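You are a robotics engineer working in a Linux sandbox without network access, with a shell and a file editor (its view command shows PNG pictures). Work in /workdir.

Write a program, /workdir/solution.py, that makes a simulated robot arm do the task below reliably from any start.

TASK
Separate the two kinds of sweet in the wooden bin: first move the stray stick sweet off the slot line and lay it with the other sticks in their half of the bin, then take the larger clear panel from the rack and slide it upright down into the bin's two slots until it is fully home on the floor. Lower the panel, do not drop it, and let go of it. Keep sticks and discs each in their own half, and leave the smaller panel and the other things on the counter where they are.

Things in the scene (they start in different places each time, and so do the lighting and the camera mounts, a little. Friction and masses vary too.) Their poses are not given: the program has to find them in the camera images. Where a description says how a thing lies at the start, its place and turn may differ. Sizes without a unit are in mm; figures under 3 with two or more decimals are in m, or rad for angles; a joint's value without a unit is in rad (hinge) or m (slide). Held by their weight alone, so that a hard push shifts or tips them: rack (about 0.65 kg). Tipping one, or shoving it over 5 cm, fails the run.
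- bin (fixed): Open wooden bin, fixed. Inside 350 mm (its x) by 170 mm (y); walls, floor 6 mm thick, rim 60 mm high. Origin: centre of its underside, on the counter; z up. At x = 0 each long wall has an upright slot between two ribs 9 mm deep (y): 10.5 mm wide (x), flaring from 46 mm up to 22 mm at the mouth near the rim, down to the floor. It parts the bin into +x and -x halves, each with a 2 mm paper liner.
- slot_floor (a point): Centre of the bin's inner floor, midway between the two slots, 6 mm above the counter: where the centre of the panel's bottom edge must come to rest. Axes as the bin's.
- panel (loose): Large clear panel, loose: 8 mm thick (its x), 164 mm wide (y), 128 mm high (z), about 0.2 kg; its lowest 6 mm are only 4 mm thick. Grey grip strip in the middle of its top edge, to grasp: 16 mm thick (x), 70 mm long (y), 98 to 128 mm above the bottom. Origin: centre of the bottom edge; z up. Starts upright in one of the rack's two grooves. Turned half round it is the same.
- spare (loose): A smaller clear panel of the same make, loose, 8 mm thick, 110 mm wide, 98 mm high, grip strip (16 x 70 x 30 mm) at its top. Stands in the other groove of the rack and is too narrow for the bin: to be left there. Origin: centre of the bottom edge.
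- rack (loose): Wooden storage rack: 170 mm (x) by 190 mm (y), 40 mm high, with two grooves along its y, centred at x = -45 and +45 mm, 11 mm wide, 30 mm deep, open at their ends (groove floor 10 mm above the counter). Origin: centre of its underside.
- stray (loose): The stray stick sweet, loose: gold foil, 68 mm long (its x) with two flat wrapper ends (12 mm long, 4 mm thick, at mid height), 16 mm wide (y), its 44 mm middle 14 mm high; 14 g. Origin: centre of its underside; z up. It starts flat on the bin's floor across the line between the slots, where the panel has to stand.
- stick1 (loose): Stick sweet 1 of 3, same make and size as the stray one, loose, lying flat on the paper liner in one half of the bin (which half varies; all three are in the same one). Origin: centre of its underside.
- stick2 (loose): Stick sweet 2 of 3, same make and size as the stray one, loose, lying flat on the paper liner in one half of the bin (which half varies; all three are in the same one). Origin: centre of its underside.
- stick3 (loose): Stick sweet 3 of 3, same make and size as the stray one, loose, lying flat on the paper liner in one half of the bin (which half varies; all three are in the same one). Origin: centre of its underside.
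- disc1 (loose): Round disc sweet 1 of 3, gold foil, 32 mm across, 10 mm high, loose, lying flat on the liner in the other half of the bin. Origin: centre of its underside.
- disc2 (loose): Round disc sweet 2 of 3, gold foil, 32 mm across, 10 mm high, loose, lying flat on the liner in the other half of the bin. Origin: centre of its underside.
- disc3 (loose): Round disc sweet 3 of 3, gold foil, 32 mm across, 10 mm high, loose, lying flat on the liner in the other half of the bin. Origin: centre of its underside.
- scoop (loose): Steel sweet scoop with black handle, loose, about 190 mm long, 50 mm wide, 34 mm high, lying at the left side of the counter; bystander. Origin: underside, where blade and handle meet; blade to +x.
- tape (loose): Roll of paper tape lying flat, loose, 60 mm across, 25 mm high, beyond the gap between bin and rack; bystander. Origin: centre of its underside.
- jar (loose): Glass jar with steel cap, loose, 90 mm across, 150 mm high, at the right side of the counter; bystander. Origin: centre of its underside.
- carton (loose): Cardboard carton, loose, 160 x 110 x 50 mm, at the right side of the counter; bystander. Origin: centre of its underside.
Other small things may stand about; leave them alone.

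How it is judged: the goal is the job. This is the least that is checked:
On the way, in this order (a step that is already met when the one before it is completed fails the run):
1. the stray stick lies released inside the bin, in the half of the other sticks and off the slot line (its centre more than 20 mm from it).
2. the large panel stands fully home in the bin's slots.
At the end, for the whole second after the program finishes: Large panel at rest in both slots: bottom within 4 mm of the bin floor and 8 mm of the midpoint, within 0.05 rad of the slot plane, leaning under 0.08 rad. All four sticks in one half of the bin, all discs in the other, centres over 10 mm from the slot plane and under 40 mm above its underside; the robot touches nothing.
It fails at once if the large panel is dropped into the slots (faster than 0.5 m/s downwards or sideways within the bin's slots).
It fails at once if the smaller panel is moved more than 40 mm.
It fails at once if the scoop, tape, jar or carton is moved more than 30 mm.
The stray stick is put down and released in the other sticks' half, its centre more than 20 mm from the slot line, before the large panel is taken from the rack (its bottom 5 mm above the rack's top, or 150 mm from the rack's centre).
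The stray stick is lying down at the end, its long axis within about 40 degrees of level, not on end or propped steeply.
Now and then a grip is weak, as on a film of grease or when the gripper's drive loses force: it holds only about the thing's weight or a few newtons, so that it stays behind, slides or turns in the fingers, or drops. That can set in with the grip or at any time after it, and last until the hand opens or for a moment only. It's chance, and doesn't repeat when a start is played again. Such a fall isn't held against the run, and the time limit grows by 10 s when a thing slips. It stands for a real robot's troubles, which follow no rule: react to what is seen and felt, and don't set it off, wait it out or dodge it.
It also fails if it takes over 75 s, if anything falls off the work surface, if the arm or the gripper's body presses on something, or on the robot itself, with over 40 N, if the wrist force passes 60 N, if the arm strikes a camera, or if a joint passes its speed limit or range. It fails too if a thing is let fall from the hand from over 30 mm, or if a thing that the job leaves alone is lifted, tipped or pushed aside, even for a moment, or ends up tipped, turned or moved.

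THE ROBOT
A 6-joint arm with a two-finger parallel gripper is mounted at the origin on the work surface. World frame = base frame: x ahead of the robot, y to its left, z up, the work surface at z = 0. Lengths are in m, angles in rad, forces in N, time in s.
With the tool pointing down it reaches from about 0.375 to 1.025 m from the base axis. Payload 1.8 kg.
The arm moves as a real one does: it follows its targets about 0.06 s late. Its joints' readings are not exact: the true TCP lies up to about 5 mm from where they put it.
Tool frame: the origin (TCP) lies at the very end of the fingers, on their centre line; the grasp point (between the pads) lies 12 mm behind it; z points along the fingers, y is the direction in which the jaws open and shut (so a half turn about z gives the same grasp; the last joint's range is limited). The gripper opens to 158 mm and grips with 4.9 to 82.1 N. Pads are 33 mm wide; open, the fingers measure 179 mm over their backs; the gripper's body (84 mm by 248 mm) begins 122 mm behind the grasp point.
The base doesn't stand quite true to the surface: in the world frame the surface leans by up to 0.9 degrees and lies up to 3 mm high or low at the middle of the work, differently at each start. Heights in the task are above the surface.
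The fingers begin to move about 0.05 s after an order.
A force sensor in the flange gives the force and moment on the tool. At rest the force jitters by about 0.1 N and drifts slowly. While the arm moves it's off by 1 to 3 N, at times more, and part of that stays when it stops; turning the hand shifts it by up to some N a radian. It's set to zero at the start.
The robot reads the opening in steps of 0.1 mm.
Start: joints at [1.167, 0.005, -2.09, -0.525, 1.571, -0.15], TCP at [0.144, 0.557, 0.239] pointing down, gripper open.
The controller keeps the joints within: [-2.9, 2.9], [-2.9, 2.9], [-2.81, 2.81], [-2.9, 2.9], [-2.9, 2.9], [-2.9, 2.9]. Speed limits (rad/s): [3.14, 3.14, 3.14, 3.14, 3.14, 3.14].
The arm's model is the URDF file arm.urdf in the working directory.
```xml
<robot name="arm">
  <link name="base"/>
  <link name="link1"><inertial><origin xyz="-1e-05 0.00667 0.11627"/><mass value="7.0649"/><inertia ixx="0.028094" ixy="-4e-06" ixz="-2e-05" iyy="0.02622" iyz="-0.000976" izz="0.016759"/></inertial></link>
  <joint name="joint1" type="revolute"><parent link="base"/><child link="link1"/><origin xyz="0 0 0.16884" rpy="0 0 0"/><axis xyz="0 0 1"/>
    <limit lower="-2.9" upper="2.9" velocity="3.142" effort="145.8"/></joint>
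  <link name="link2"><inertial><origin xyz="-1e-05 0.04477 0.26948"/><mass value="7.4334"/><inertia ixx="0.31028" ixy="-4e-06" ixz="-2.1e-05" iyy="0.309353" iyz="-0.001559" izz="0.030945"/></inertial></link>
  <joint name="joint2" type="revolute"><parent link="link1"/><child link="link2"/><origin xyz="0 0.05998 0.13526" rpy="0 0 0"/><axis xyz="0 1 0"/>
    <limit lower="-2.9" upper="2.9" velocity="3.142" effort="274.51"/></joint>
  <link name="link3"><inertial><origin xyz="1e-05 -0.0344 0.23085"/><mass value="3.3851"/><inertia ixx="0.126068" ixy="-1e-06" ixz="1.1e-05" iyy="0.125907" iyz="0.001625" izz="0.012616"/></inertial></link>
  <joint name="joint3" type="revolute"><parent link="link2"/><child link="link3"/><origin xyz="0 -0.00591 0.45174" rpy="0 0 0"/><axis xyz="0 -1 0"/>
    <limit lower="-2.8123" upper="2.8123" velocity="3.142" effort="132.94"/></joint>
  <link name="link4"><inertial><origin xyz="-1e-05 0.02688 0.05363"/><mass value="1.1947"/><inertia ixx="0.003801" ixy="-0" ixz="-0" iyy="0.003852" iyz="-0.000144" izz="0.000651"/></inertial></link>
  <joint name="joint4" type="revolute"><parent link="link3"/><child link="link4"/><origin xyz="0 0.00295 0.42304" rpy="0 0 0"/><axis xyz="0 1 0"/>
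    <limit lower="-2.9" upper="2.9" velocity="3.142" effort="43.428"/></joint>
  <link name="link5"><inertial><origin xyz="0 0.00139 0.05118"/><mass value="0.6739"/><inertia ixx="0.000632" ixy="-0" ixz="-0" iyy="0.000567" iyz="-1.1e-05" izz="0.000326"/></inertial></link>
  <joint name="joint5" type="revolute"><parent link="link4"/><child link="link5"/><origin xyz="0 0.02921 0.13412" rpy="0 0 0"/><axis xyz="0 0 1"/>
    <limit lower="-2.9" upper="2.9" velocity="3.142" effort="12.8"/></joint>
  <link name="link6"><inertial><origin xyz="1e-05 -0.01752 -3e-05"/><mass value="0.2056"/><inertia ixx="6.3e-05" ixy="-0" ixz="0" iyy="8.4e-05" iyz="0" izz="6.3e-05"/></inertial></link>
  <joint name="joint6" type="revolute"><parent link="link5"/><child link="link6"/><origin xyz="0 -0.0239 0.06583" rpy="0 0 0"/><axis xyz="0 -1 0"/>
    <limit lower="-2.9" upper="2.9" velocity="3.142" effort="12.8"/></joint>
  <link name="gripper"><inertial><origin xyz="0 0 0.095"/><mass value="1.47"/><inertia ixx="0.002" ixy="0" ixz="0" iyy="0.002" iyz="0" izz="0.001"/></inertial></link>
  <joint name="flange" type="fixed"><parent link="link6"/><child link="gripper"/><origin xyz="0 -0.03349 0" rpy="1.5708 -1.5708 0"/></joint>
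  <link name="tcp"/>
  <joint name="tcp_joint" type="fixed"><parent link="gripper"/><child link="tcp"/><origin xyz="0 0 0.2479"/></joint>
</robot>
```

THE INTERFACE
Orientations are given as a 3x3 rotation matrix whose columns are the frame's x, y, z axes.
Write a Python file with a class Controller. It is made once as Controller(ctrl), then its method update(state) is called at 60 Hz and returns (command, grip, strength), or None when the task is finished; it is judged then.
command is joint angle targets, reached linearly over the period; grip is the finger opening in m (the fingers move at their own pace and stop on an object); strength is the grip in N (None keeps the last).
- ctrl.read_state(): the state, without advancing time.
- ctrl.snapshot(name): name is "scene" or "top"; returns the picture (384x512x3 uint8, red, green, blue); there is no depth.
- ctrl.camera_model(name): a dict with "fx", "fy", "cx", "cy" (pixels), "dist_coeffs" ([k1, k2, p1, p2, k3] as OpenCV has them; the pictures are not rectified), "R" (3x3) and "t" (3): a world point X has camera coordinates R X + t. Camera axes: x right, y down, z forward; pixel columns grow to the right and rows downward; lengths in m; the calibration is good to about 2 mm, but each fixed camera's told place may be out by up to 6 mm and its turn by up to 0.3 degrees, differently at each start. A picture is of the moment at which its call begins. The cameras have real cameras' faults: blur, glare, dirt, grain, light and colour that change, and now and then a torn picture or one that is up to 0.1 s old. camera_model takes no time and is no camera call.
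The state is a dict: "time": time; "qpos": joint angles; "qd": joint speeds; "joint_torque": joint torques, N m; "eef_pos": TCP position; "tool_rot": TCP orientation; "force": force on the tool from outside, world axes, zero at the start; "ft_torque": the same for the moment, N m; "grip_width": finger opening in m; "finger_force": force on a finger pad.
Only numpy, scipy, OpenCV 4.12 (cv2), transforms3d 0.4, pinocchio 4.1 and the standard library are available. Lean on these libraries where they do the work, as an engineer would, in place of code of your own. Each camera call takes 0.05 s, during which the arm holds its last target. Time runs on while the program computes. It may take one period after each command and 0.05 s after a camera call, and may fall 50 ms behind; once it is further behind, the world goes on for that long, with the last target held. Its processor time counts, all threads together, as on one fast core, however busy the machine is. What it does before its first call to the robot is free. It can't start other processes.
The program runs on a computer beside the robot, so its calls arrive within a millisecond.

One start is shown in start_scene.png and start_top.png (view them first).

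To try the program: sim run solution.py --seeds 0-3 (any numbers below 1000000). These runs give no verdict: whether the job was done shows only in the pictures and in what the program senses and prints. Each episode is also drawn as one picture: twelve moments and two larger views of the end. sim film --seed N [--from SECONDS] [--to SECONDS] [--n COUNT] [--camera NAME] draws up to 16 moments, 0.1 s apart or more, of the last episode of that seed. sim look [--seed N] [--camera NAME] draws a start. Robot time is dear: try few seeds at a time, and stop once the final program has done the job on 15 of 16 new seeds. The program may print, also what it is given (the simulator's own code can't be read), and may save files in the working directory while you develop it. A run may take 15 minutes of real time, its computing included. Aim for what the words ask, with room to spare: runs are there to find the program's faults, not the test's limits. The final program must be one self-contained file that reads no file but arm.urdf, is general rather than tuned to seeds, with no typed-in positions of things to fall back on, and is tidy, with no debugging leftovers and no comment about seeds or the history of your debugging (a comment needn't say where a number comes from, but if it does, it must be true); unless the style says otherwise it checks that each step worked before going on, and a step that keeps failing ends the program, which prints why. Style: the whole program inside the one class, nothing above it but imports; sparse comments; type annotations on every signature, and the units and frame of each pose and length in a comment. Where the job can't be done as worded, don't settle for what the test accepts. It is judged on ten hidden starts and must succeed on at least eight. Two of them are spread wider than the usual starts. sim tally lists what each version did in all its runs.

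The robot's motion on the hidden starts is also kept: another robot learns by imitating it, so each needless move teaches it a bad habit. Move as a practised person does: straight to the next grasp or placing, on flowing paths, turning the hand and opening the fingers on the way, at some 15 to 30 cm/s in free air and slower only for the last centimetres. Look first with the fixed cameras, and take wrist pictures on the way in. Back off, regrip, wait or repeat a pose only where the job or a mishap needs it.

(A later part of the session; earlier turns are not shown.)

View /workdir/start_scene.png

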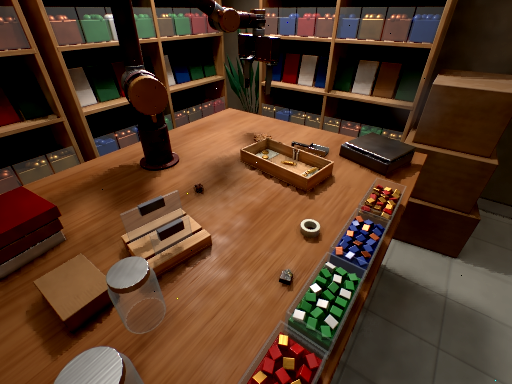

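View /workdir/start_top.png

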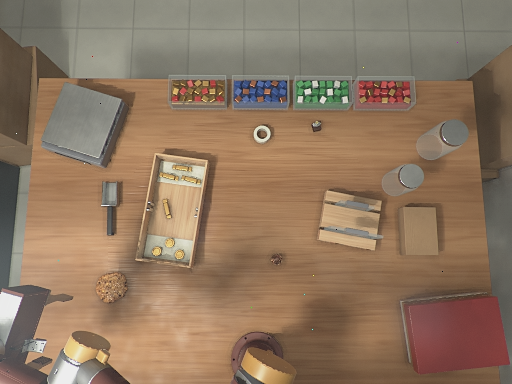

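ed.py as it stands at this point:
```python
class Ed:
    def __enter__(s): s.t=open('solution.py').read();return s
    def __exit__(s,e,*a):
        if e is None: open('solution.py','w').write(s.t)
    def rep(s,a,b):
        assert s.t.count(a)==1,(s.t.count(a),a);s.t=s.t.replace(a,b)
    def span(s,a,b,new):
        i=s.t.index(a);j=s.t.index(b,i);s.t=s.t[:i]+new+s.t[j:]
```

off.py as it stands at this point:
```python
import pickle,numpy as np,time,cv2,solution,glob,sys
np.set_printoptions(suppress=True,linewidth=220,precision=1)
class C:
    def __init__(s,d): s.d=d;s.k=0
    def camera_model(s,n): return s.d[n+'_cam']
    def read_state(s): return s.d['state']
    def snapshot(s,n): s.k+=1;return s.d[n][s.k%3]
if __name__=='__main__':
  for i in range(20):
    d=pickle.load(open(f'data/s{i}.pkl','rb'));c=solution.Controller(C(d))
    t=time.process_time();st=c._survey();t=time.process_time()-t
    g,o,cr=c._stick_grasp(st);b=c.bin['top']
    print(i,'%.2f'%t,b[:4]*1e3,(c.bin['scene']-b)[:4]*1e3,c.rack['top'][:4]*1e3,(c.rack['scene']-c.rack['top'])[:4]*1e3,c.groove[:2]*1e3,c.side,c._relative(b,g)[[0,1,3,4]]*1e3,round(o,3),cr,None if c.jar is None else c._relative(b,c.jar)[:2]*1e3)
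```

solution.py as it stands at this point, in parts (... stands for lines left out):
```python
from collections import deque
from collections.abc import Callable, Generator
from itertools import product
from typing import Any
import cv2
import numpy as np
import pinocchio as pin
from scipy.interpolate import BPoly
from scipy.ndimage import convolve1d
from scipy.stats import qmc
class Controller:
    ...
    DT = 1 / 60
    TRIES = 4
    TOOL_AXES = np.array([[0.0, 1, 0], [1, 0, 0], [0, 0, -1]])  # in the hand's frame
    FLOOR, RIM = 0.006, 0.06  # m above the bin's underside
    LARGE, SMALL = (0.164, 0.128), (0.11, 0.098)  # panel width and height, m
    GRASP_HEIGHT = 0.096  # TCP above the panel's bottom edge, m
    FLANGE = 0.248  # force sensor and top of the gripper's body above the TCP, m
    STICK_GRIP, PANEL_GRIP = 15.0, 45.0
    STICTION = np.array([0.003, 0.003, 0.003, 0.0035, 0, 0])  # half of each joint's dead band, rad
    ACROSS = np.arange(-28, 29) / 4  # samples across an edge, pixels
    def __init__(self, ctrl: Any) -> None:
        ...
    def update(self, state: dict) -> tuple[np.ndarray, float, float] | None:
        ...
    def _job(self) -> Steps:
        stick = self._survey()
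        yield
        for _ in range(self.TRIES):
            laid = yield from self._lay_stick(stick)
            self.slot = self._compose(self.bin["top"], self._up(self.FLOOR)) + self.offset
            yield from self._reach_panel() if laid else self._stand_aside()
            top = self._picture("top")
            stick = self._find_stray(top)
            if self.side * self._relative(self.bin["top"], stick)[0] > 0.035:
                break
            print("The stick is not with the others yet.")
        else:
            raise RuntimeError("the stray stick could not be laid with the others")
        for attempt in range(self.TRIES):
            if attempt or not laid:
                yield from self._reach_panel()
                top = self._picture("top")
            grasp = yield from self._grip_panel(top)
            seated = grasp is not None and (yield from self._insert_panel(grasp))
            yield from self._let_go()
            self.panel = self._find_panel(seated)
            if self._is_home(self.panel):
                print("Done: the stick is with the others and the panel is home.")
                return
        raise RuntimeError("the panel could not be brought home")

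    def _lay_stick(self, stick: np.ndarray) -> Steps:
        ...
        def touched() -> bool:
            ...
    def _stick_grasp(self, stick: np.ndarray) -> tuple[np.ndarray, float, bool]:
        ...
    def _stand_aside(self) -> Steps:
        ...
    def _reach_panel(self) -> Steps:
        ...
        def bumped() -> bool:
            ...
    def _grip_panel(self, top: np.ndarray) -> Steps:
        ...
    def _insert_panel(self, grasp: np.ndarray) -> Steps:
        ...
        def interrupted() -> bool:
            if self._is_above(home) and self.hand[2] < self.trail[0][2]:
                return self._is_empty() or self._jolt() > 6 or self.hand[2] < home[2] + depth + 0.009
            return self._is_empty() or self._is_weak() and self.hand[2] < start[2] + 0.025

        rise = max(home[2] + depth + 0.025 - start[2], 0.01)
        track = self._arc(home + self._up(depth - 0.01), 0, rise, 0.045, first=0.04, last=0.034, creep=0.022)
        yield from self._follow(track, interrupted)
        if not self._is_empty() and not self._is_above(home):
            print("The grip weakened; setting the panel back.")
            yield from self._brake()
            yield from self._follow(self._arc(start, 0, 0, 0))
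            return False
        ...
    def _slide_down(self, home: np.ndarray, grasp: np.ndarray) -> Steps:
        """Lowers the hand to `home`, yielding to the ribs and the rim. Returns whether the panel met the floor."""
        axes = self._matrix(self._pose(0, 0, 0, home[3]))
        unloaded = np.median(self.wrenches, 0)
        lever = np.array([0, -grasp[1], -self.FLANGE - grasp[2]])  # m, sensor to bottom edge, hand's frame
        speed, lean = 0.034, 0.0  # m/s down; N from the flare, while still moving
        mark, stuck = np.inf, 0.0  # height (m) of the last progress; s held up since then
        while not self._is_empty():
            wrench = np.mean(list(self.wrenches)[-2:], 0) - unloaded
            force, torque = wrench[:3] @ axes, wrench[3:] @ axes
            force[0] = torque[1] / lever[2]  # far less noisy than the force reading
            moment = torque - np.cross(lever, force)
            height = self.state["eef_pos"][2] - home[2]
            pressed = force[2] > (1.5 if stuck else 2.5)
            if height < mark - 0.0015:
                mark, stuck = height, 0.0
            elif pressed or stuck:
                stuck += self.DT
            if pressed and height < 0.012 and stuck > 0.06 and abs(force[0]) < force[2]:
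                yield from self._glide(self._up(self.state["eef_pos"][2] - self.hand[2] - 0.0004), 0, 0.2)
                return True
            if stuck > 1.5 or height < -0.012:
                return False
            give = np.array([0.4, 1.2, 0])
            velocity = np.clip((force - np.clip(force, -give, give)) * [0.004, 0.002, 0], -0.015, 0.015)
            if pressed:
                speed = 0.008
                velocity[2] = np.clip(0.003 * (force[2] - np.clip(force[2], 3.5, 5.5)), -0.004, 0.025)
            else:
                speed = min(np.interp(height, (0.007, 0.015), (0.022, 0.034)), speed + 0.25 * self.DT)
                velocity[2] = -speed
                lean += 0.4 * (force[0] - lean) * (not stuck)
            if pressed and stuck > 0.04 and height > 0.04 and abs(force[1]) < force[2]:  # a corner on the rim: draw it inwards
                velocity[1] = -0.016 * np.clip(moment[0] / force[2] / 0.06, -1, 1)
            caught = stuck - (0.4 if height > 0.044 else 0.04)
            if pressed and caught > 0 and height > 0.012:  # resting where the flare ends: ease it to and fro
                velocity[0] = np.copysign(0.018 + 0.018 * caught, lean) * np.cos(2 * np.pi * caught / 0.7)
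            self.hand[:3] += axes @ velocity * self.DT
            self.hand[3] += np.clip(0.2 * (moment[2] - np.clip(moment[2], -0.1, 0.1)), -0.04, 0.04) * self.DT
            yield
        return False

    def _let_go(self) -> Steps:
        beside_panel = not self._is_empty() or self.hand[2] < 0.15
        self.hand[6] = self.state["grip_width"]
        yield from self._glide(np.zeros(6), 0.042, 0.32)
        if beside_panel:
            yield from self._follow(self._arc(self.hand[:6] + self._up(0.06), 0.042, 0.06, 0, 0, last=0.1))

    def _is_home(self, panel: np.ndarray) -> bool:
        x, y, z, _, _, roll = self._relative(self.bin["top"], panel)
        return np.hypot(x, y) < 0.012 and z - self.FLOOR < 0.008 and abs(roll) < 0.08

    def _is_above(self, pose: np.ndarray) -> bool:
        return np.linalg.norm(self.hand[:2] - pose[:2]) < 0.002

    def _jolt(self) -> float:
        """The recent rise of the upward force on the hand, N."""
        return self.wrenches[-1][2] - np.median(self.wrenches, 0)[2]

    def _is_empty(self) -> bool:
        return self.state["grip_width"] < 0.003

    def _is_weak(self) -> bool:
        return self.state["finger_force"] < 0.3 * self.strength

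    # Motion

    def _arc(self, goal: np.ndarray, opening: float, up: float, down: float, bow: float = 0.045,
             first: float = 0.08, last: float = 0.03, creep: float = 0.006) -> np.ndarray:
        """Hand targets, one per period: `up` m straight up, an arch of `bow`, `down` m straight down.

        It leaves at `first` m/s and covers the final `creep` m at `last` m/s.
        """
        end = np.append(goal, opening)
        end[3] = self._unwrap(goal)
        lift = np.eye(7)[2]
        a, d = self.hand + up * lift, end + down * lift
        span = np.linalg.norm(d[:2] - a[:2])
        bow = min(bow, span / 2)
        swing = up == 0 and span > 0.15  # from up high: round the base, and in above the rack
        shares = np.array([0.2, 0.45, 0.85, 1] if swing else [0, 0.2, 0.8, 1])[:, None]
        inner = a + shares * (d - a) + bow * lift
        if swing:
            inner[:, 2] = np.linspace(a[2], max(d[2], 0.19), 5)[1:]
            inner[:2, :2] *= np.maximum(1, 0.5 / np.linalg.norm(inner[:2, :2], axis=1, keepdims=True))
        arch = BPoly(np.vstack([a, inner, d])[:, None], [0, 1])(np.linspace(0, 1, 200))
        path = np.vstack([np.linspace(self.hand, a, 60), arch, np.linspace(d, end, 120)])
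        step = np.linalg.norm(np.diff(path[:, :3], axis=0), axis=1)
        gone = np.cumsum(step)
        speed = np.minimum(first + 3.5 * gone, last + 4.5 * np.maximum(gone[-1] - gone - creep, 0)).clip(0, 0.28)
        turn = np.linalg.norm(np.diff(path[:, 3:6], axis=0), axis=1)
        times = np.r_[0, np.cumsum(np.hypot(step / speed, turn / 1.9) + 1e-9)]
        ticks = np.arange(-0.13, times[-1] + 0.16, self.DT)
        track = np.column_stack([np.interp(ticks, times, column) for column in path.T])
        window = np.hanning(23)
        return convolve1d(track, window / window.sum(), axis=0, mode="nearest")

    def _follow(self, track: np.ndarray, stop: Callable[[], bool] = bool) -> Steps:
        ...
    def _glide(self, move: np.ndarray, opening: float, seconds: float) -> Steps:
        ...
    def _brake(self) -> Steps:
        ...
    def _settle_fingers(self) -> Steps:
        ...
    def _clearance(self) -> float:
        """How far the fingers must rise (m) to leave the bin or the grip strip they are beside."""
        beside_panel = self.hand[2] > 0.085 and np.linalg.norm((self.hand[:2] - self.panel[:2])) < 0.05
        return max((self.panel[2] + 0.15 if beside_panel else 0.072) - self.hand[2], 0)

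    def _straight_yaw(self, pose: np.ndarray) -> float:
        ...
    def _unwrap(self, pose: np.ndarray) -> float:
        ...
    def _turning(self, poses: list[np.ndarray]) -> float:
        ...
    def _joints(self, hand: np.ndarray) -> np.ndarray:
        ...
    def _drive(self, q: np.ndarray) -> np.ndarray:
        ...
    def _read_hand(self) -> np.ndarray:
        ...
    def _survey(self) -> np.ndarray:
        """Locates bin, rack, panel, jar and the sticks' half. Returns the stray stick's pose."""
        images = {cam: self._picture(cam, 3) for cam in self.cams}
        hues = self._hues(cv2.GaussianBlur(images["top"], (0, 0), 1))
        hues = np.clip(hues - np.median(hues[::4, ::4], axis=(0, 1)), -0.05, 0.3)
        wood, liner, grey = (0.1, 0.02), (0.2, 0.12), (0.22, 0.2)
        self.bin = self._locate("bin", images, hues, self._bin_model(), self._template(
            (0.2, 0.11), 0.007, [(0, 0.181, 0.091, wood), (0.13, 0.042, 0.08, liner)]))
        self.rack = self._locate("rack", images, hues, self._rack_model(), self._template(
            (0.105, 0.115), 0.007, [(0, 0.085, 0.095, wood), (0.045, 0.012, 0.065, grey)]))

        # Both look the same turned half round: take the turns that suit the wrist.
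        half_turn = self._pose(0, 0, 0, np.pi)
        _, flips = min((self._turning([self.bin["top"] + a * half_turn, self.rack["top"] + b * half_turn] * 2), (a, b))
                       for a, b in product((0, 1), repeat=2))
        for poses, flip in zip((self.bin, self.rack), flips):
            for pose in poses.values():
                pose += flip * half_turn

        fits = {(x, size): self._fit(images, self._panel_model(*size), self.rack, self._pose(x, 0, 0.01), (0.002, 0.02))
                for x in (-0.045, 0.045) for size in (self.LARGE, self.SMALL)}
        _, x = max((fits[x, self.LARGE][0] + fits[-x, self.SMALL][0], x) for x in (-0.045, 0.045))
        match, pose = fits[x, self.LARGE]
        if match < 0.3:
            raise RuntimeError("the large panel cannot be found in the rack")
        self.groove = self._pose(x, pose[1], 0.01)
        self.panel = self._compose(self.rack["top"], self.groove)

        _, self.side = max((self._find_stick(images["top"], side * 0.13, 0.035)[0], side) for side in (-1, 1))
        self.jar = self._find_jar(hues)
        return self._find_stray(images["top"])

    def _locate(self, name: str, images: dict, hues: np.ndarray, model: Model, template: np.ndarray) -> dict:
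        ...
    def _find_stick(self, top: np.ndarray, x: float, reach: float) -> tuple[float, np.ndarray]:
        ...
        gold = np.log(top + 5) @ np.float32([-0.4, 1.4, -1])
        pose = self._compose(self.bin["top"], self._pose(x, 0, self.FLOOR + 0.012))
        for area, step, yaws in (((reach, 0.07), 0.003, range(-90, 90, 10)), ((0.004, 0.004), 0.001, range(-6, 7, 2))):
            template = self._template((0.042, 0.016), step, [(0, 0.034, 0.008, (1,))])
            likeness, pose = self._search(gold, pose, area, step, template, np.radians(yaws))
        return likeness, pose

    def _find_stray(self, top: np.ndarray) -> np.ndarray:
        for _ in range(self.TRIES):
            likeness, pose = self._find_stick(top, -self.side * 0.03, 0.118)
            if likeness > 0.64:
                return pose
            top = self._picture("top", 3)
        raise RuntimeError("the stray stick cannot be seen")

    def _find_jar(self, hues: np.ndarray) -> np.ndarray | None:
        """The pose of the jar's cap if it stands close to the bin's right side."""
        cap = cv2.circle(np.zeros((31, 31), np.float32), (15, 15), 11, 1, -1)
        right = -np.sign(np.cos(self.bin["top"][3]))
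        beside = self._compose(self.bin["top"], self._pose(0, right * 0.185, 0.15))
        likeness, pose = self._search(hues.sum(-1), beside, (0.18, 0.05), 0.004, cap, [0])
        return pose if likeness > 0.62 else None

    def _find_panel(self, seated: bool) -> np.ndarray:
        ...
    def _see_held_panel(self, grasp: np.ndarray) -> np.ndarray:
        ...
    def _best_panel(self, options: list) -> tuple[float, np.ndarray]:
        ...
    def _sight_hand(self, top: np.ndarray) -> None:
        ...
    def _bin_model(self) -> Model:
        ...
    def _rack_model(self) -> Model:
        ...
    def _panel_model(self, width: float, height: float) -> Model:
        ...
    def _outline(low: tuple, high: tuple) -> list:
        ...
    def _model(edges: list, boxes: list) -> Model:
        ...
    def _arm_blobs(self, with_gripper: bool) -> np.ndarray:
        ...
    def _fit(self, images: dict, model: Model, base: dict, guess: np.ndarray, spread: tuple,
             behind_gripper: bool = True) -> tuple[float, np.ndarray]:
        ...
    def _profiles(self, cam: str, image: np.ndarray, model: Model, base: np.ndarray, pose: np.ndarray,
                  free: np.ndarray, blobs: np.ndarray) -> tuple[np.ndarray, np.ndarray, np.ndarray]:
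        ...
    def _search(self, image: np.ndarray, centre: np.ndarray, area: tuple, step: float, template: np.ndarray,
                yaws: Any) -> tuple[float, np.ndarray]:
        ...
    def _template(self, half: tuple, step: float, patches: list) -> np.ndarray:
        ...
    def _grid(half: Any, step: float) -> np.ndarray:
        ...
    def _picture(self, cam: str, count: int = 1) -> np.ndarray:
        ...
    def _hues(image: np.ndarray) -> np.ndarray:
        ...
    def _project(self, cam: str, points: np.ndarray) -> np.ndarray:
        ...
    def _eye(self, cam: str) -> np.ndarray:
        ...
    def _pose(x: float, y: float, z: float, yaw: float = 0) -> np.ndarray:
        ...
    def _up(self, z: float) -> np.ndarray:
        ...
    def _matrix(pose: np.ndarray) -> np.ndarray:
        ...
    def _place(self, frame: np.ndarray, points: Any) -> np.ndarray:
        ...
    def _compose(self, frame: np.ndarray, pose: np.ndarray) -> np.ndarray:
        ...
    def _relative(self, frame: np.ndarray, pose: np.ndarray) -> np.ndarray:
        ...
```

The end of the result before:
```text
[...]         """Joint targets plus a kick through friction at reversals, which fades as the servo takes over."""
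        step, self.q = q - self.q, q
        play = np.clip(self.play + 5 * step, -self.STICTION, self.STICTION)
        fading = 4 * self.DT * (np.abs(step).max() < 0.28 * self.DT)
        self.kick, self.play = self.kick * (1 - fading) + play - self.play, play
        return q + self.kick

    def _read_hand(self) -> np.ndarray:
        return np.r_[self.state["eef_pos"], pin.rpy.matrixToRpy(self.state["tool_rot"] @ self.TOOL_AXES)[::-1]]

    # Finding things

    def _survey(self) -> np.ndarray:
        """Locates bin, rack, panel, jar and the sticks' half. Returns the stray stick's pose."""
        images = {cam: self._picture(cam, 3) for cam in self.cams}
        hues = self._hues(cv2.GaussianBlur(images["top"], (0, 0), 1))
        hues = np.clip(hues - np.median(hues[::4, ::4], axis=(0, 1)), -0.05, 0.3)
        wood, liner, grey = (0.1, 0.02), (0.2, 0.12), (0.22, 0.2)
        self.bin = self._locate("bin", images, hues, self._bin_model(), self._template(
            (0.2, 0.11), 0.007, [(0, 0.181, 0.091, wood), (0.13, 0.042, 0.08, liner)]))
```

```bash
cd /workdir; python3 - <<'E'
from ed import *
with Ed() as e:
    e.span("            if self.side * self._relative","        else:\n            raise",'''            if stick is None and not laid:
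                raise RuntimeError("the stray stick left the fingers and cannot be seen")
            if stick is None:
                print("The stick is out of sight, but was felt in the fingers until it was laid down.")
                break
            if self._is_sorted(stick):
                break
            print("The stick is not with the others yet.")
''')
    e.rep("    def _is_home(",'''    def _is_sorted(self, stick: np.ndarray) -> bool:
        x, _, _, yaw, _, _ = self._relative(self.bin["top"], stick)
        return self.side * x - 0.034 * abs(np.cos(yaw)) > 0.035  # m, its nearer end from the slot line

    def _is_home(''')
    e.span("    def _find_stray","    def _find_jar",'''    def _find_stray(self, top: np.ndarray) -> np.ndarray | None:
        """The pose of a stick anywhere in the bin but on the sticks' liner."""
        likeness, pose = self._find_stick(top, -self.side * 0.03, 0.118)
        if likeness < 0.64:
            likeness, pose = self._find_stick(self._picture("top", 3), -self.side * 0.03, 0.118)
        return pose if likeness >= 0.64 else None

''')
    e.rep('''        return self._find_stray(images["top"])''','''        stick = self._find_stray(images["top"])
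        if stick is None:
            raise RuntimeError("the stray stick cannot be found")
        return stick''')
    e.rep("""            yield from self._follow(self._arc(start, 0, 0, 0))
""","""            yield from self._follow(self._arc(start, 0, 0, 0, creep=0.05), self._is_blocked)
            self.hand[2] = self.state["eef_pos"][2]
""")
    e.rep("self._is_empty() or self._jolt() > 6 or","self._is_empty() or self._is_blocked() or")
    e.rep("    def _is_empty(","""    def _is_blocked(self) -> bool:
        return self._jolt() > 6

    def _is_empty(""")
    e.rep("""            if pressed and stuck > 0.04 and height > 0.04 and abs(force[1]) < force[2]:  # a corner on the rim: draw it inwards
                velocity[1] = -0.016 * np.clip(moment[0] / force[2] / 0.06, -1, 1)
""","""            if pressed and stuck > 0.04 and height > 0.04 and abs(force[1]) < force[2]:
                velocity[1] = -0.016 * np.clip(moment[0] / force[2] / 0.06, -1, 1)  # draws a corner off the rim
""")
    e.rep("""            give = np.array([0.4, 1.2, 0])
""","""            give = np.array([0.4, 1.2, 0])  # N; beyond it the hand yields, at `velocity` (m/s, hand's frame)
""")
    e.rep("np.linalg.norm((self.hand[:2] - self.panel[:2]))","np.linalg.norm(self.hand[:2] - self.panel[:2])")
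    e.rep("`down` m straight down.\n","`down` m straight down to `goal`.\n")
    e.rep("Hand targets, one per period: `up` m straight up, an arch of `bow`,","Hand targets, one a period: `up` m straight up, an arch `bow` m high,")
    e.rep("It leaves at `first` m/s and covers the final `creep` m at `last` m/s.","It leaves at `first` m/s, covers the final `creep` m at `last` m/s, and sets `opening` (m) on the way.")
E
awk 'length>120{print FNR": "length}' solution.py; python3 off.py | wc -l
cat > ends.py <<'E'
import cv2,glob,sys,os,numpy as np
T=[]
for n in sys.argv[1:]:
    im=cv2.imread(max(glob.glob(f'pics/film_*_{n}.png'),key=os.path.getmtime))[675:]
    t=np.hstack([im[110:330,130:480],im[130:350,720:1040]]);t=cv2.resize(t,None,fx=1.45,fy=1.45,interpolation=cv2.INTER_CUBIC);cv2.putText(t,n,(5,20),0,.7,(0,255,255),2);T.append(t)
cv2.imwrite('z.png',np.vstack([np.hstack(T[k:k+2]) for k in range(0,len(T),2)]))
E
sim run solution.py --seeds 100-107 | grep -v drawn | sed 's/(forces smoothed.*limit)//'; python3 ends.py 100 101 102 103 104 105 106 107
```

View /workdir/z.png

```text
20
seed 100: ran (16.7 s, 0.22 s of it while the program computed)
  peaks : {'wrist_N': 20.45, 'joint_speed': 0.5}
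  printed:
    Done: the stick is with the others and the panel is home.
seed 101: ran (22.76 s, 0.46 s of it while the program computed)
  peaks : {'wrist_N': 10.84, 'joint_speed': 0.6}
  printed:
    The grip weakened; setting the panel back.
    Done: the stick is with the others and the panel is home.
seed 102: ran (17.52 s, 0.33 s of it while the program computed)
  peaks : {'wrist_N': 18.44, 'joint_speed': 0.28}
  printed:
    Done: the stick is with the others and the panel is home.
seed 103: ran (18.71 s, 0.33 s of it while the program computed)
  peaks : {'wrist_N': 11.15, 'joint_speed': 0.56}
  printed:
    Done: the stick is with the others and the panel is home.
seed 104: ran (16.97 s, 0.27 s of it while the program computed)
  peaks : {'wrist_N': 12.55, 'joint_speed': 0.35}
  printed:
    Done: the stick is with the others and the panel is home.
seed 105: ran (17.51 s, 0.31 s of it while the program computed)
  peaks : {'wrist_N': 10.05, 'joint_speed': 0.49}
  printed:
    Done: the stick is with the others and the panel is home.
seed 106: ran (17.95 s, 0.5 s of it while the program computed)
  peaks : {'wrist_N': 11.1, 'joint_speed': 0.57}
  printed:
    Done: the stick is with the others and the panel is home.
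seed 107: ran (18.03 s, 0.35 s of it while the program computed)
  peaks : {'wrist_N': 12.11, 'joint_speed': 0.59}
  printed:
    Done: the stick is with the others and the panel is home.
8 run
```

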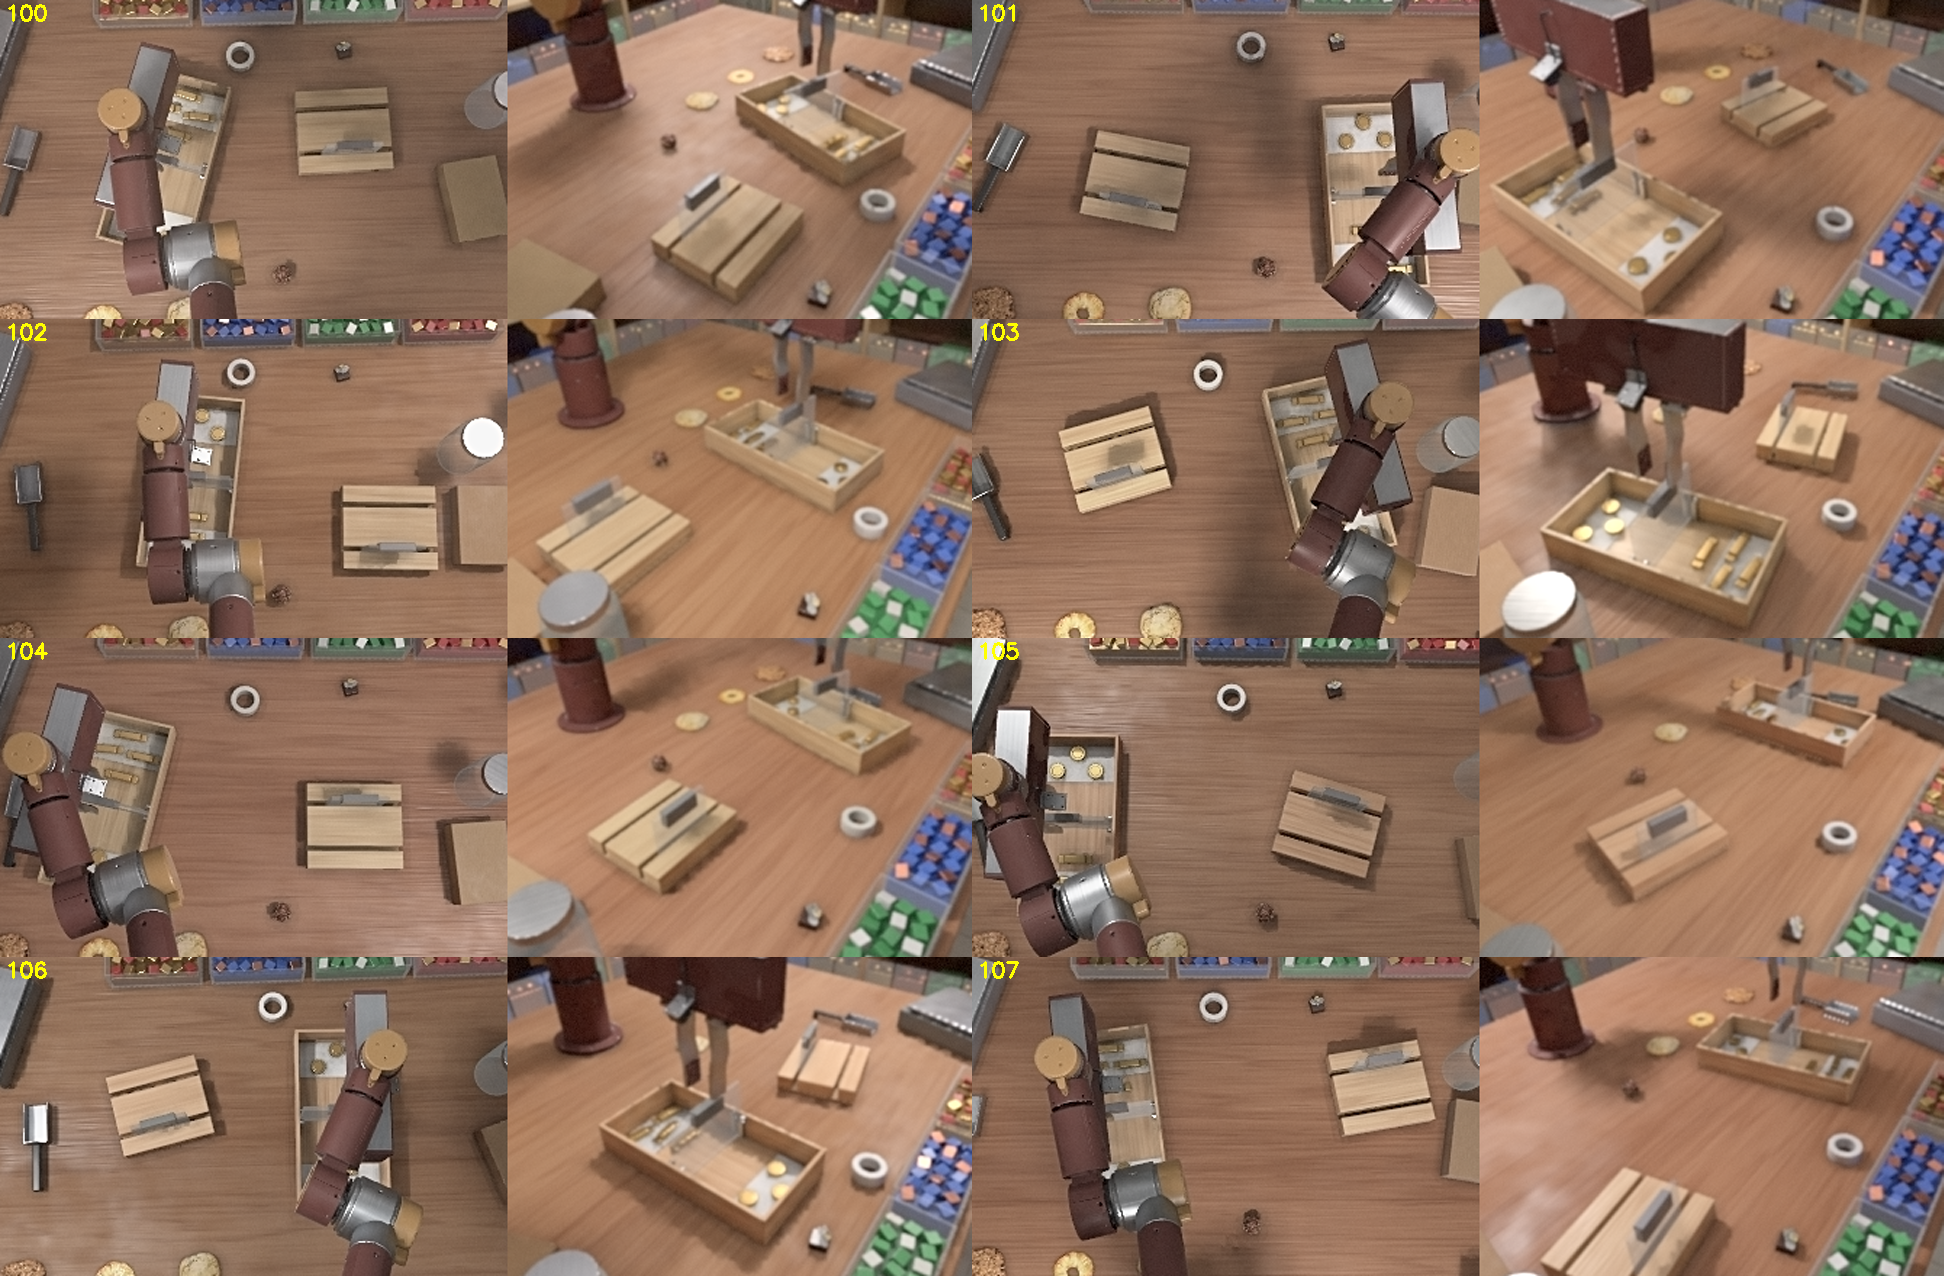

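```bash
cd /workdir; sim run solution.py --seeds 108-115 | grep -v drawn | sed 's/(forces smoothed.*limit)//'; python3 ends.py 108 109 110 111 112 113 114 115; sim tally
```

View /workdir/z.png

```text
seed 108: ran (17.64 s, 0.33 s of it while the program computed)
  peaks : {'wrist_N': 11.58, 'joint_speed': 0.45}
  printed:
    Done: the stick is with the others and the panel is home.
seed 109: ran (20.85 s, 0.32 s of it while the program computed)
  peaks : {'wrist_N': 17.19, 'joint_speed': 0.43}
  printed:
    Done: the stick is with the others and the panel is home.
seed 110: ran (27.53 s, 0.3 s of it while the program computed)
  peaks : {'wrist_N': 15.06, 'joint_speed': 0.55}
  printed:
    The stick slipped from the fingers.
    The stick is not with the others yet.
    Done: the stick is with the others and the panel is home.
seed 111: ran (16.93 s, 0.23 s of it while the program computed)
  peaks : {'wrist_N': 13.33, 'joint_speed': 0.33}
  printed:
    Done: the stick is with the others and the panel is home.
seed 112: ran (17.2 s, 0.23 s of it while the program computed)
  peaks : {'wrist_N': 17.21, 'joint_speed': 0.34}
  printed:
    Done: the stick is with the others and the panel is home.
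seed 113: ran (16.5 s, 0.23 s of it while the program computed)
  peaks : {'wrist_N': 15.75, 'joint_speed': 0.43}
  printed:
    Done: the stick is with the others and the panel is home.
seed 114: ran (18.41 s, 0.21 s of it while the program computed)
  peaks : {'wrist_N': 16.29, 'joint_speed': 0.52}
  printed:
    Done: the stick is with the others and the panel is home.
seed 115: ran (17.59 s, 0.34 s of it while the program computed)
  peaks : {'wrist_N': 10.02, 'joint_speed': 0.47}
  printed:
    Done: the stick is with the others and the panel is home.
8 run
version 1, probe.py: 2 runs, on seeds 0-1; peak wrist force 1 N, highest fall 0 mm, largest shift of a thing to be left alone 0 mm
version 2, probe.py: 18 runs, on seeds 2-19; peak wrist force 2 N, highest fall 0 mm, largest shift of a thing to be left alone 0 mm
version 3, exp1.py: 2 runs, on seeds 0-1; peak wrist force 1 N, highest fall 0 mm, largest shift of a thing to be left alone 0 mm
version 4, exp1.py: 2 runs, on seeds 0-1; peak wrist force 36 N, highest fall 15 mm, largest shift of a thing to be left alone 15 mm
version 5, dev.py: 4 runs, on seeds 0-3; peak wrist force 21 N, highest fall 1 mm, largest shift of a thing to be left alone 6 mm
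version 6, dev.py: 1 runs, on seeds 2; peak wrist force 16 N, highest fall 0 mm, largest shift of a thing to be left alone 1 mm
version 7, dev.py: 4 runs, on seeds 0-3; peak wrist force 29 N, highest fall 0 mm, largest shift of a thing to be left alone 3 mm
version 8, dev.py: 6 runs, on seeds 4-9; peak wrist force 20 N, highest fall 0 mm, largest shift of a thing to be left alone 3 mm
version 9, dev.py: 4 runs, on seeds 10-13; peak wrist force 22 N, highest fall 28 mm, largest shift of a thing to be left alone 6 mm
version 10, dev.py: 5 runs, on seeds 13-17; peak wrist force 27 N, highest fall 32 mm, largest shift of a thing to be left alone 2 mm
version 11, dev.py: 1 runs, on seeds 15; peak wrist force 11 N, highest fall 28 mm, largest shift of a thing to be left alone 11 mm
version 12, solution.py as it stands: 16 runs, on seeds 100-115; peak wrist force 20 N, highest fall 0 mm, largest shift of a thing to be left alone 1 mm
```

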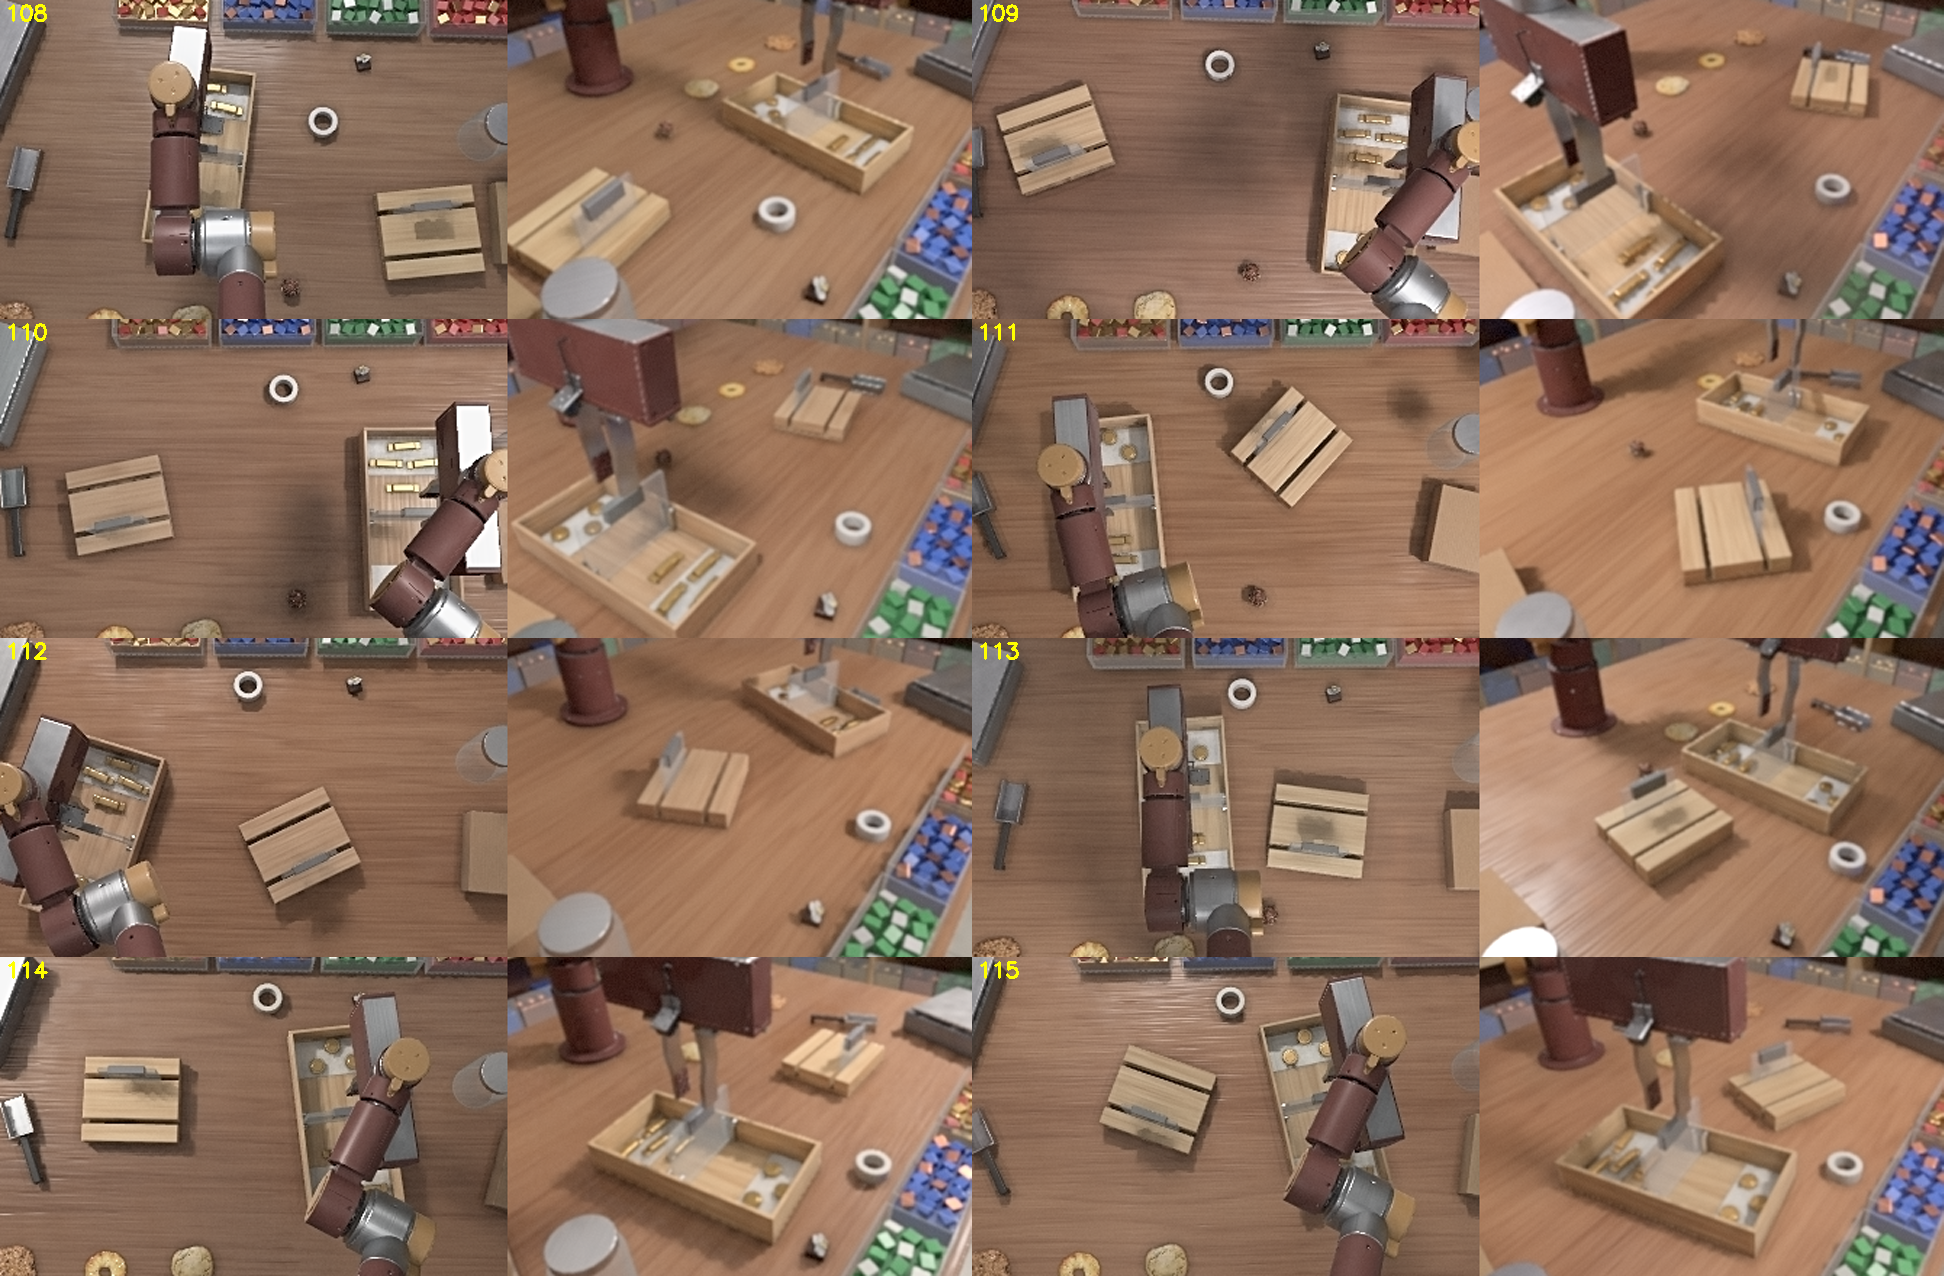

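```bash
cd /workdir; python3 - <<'E'
import ast
s=open('solution.py').read();t=ast.parse(s)
print({type(n).__name__ for n in t.body},'lambdas',sum(isinstance(n,ast.Lambda) for n in ast.walk(t)),
 'unannotated',[f.name for f in ast.walk(t) if isinstance(f,ast.FunctionDef) and (f.returns is None or any(a.annotation is None and a.arg!='self' for a in f.args.args))],
 'seed' in s.lower(),'open(' in s,len(s.splitlines()))
E
mkdir -p scratch; for f in *.py *.sh z*.png top.png scene.png out.txt data __pycache__; do [ $f != solution.py ] && mv $f scratch/; done; ls; sim tally | tail -1
```

```text
{'ImportFrom', 'Import', 'ClassDef'} lambdas 0 unannotated [] False False 728
arm.urdf
pics
scratch
solution.py
start_scene.png
start_top.png
version 12, solution.py as it stands: 16 runs, on seeds 100-115; peak wrist force 20 N, highest fall 0 mm, largest shift of a thing to be left alone 1 mm
mv: cannot stat '__pycache__': No such file or directory
```

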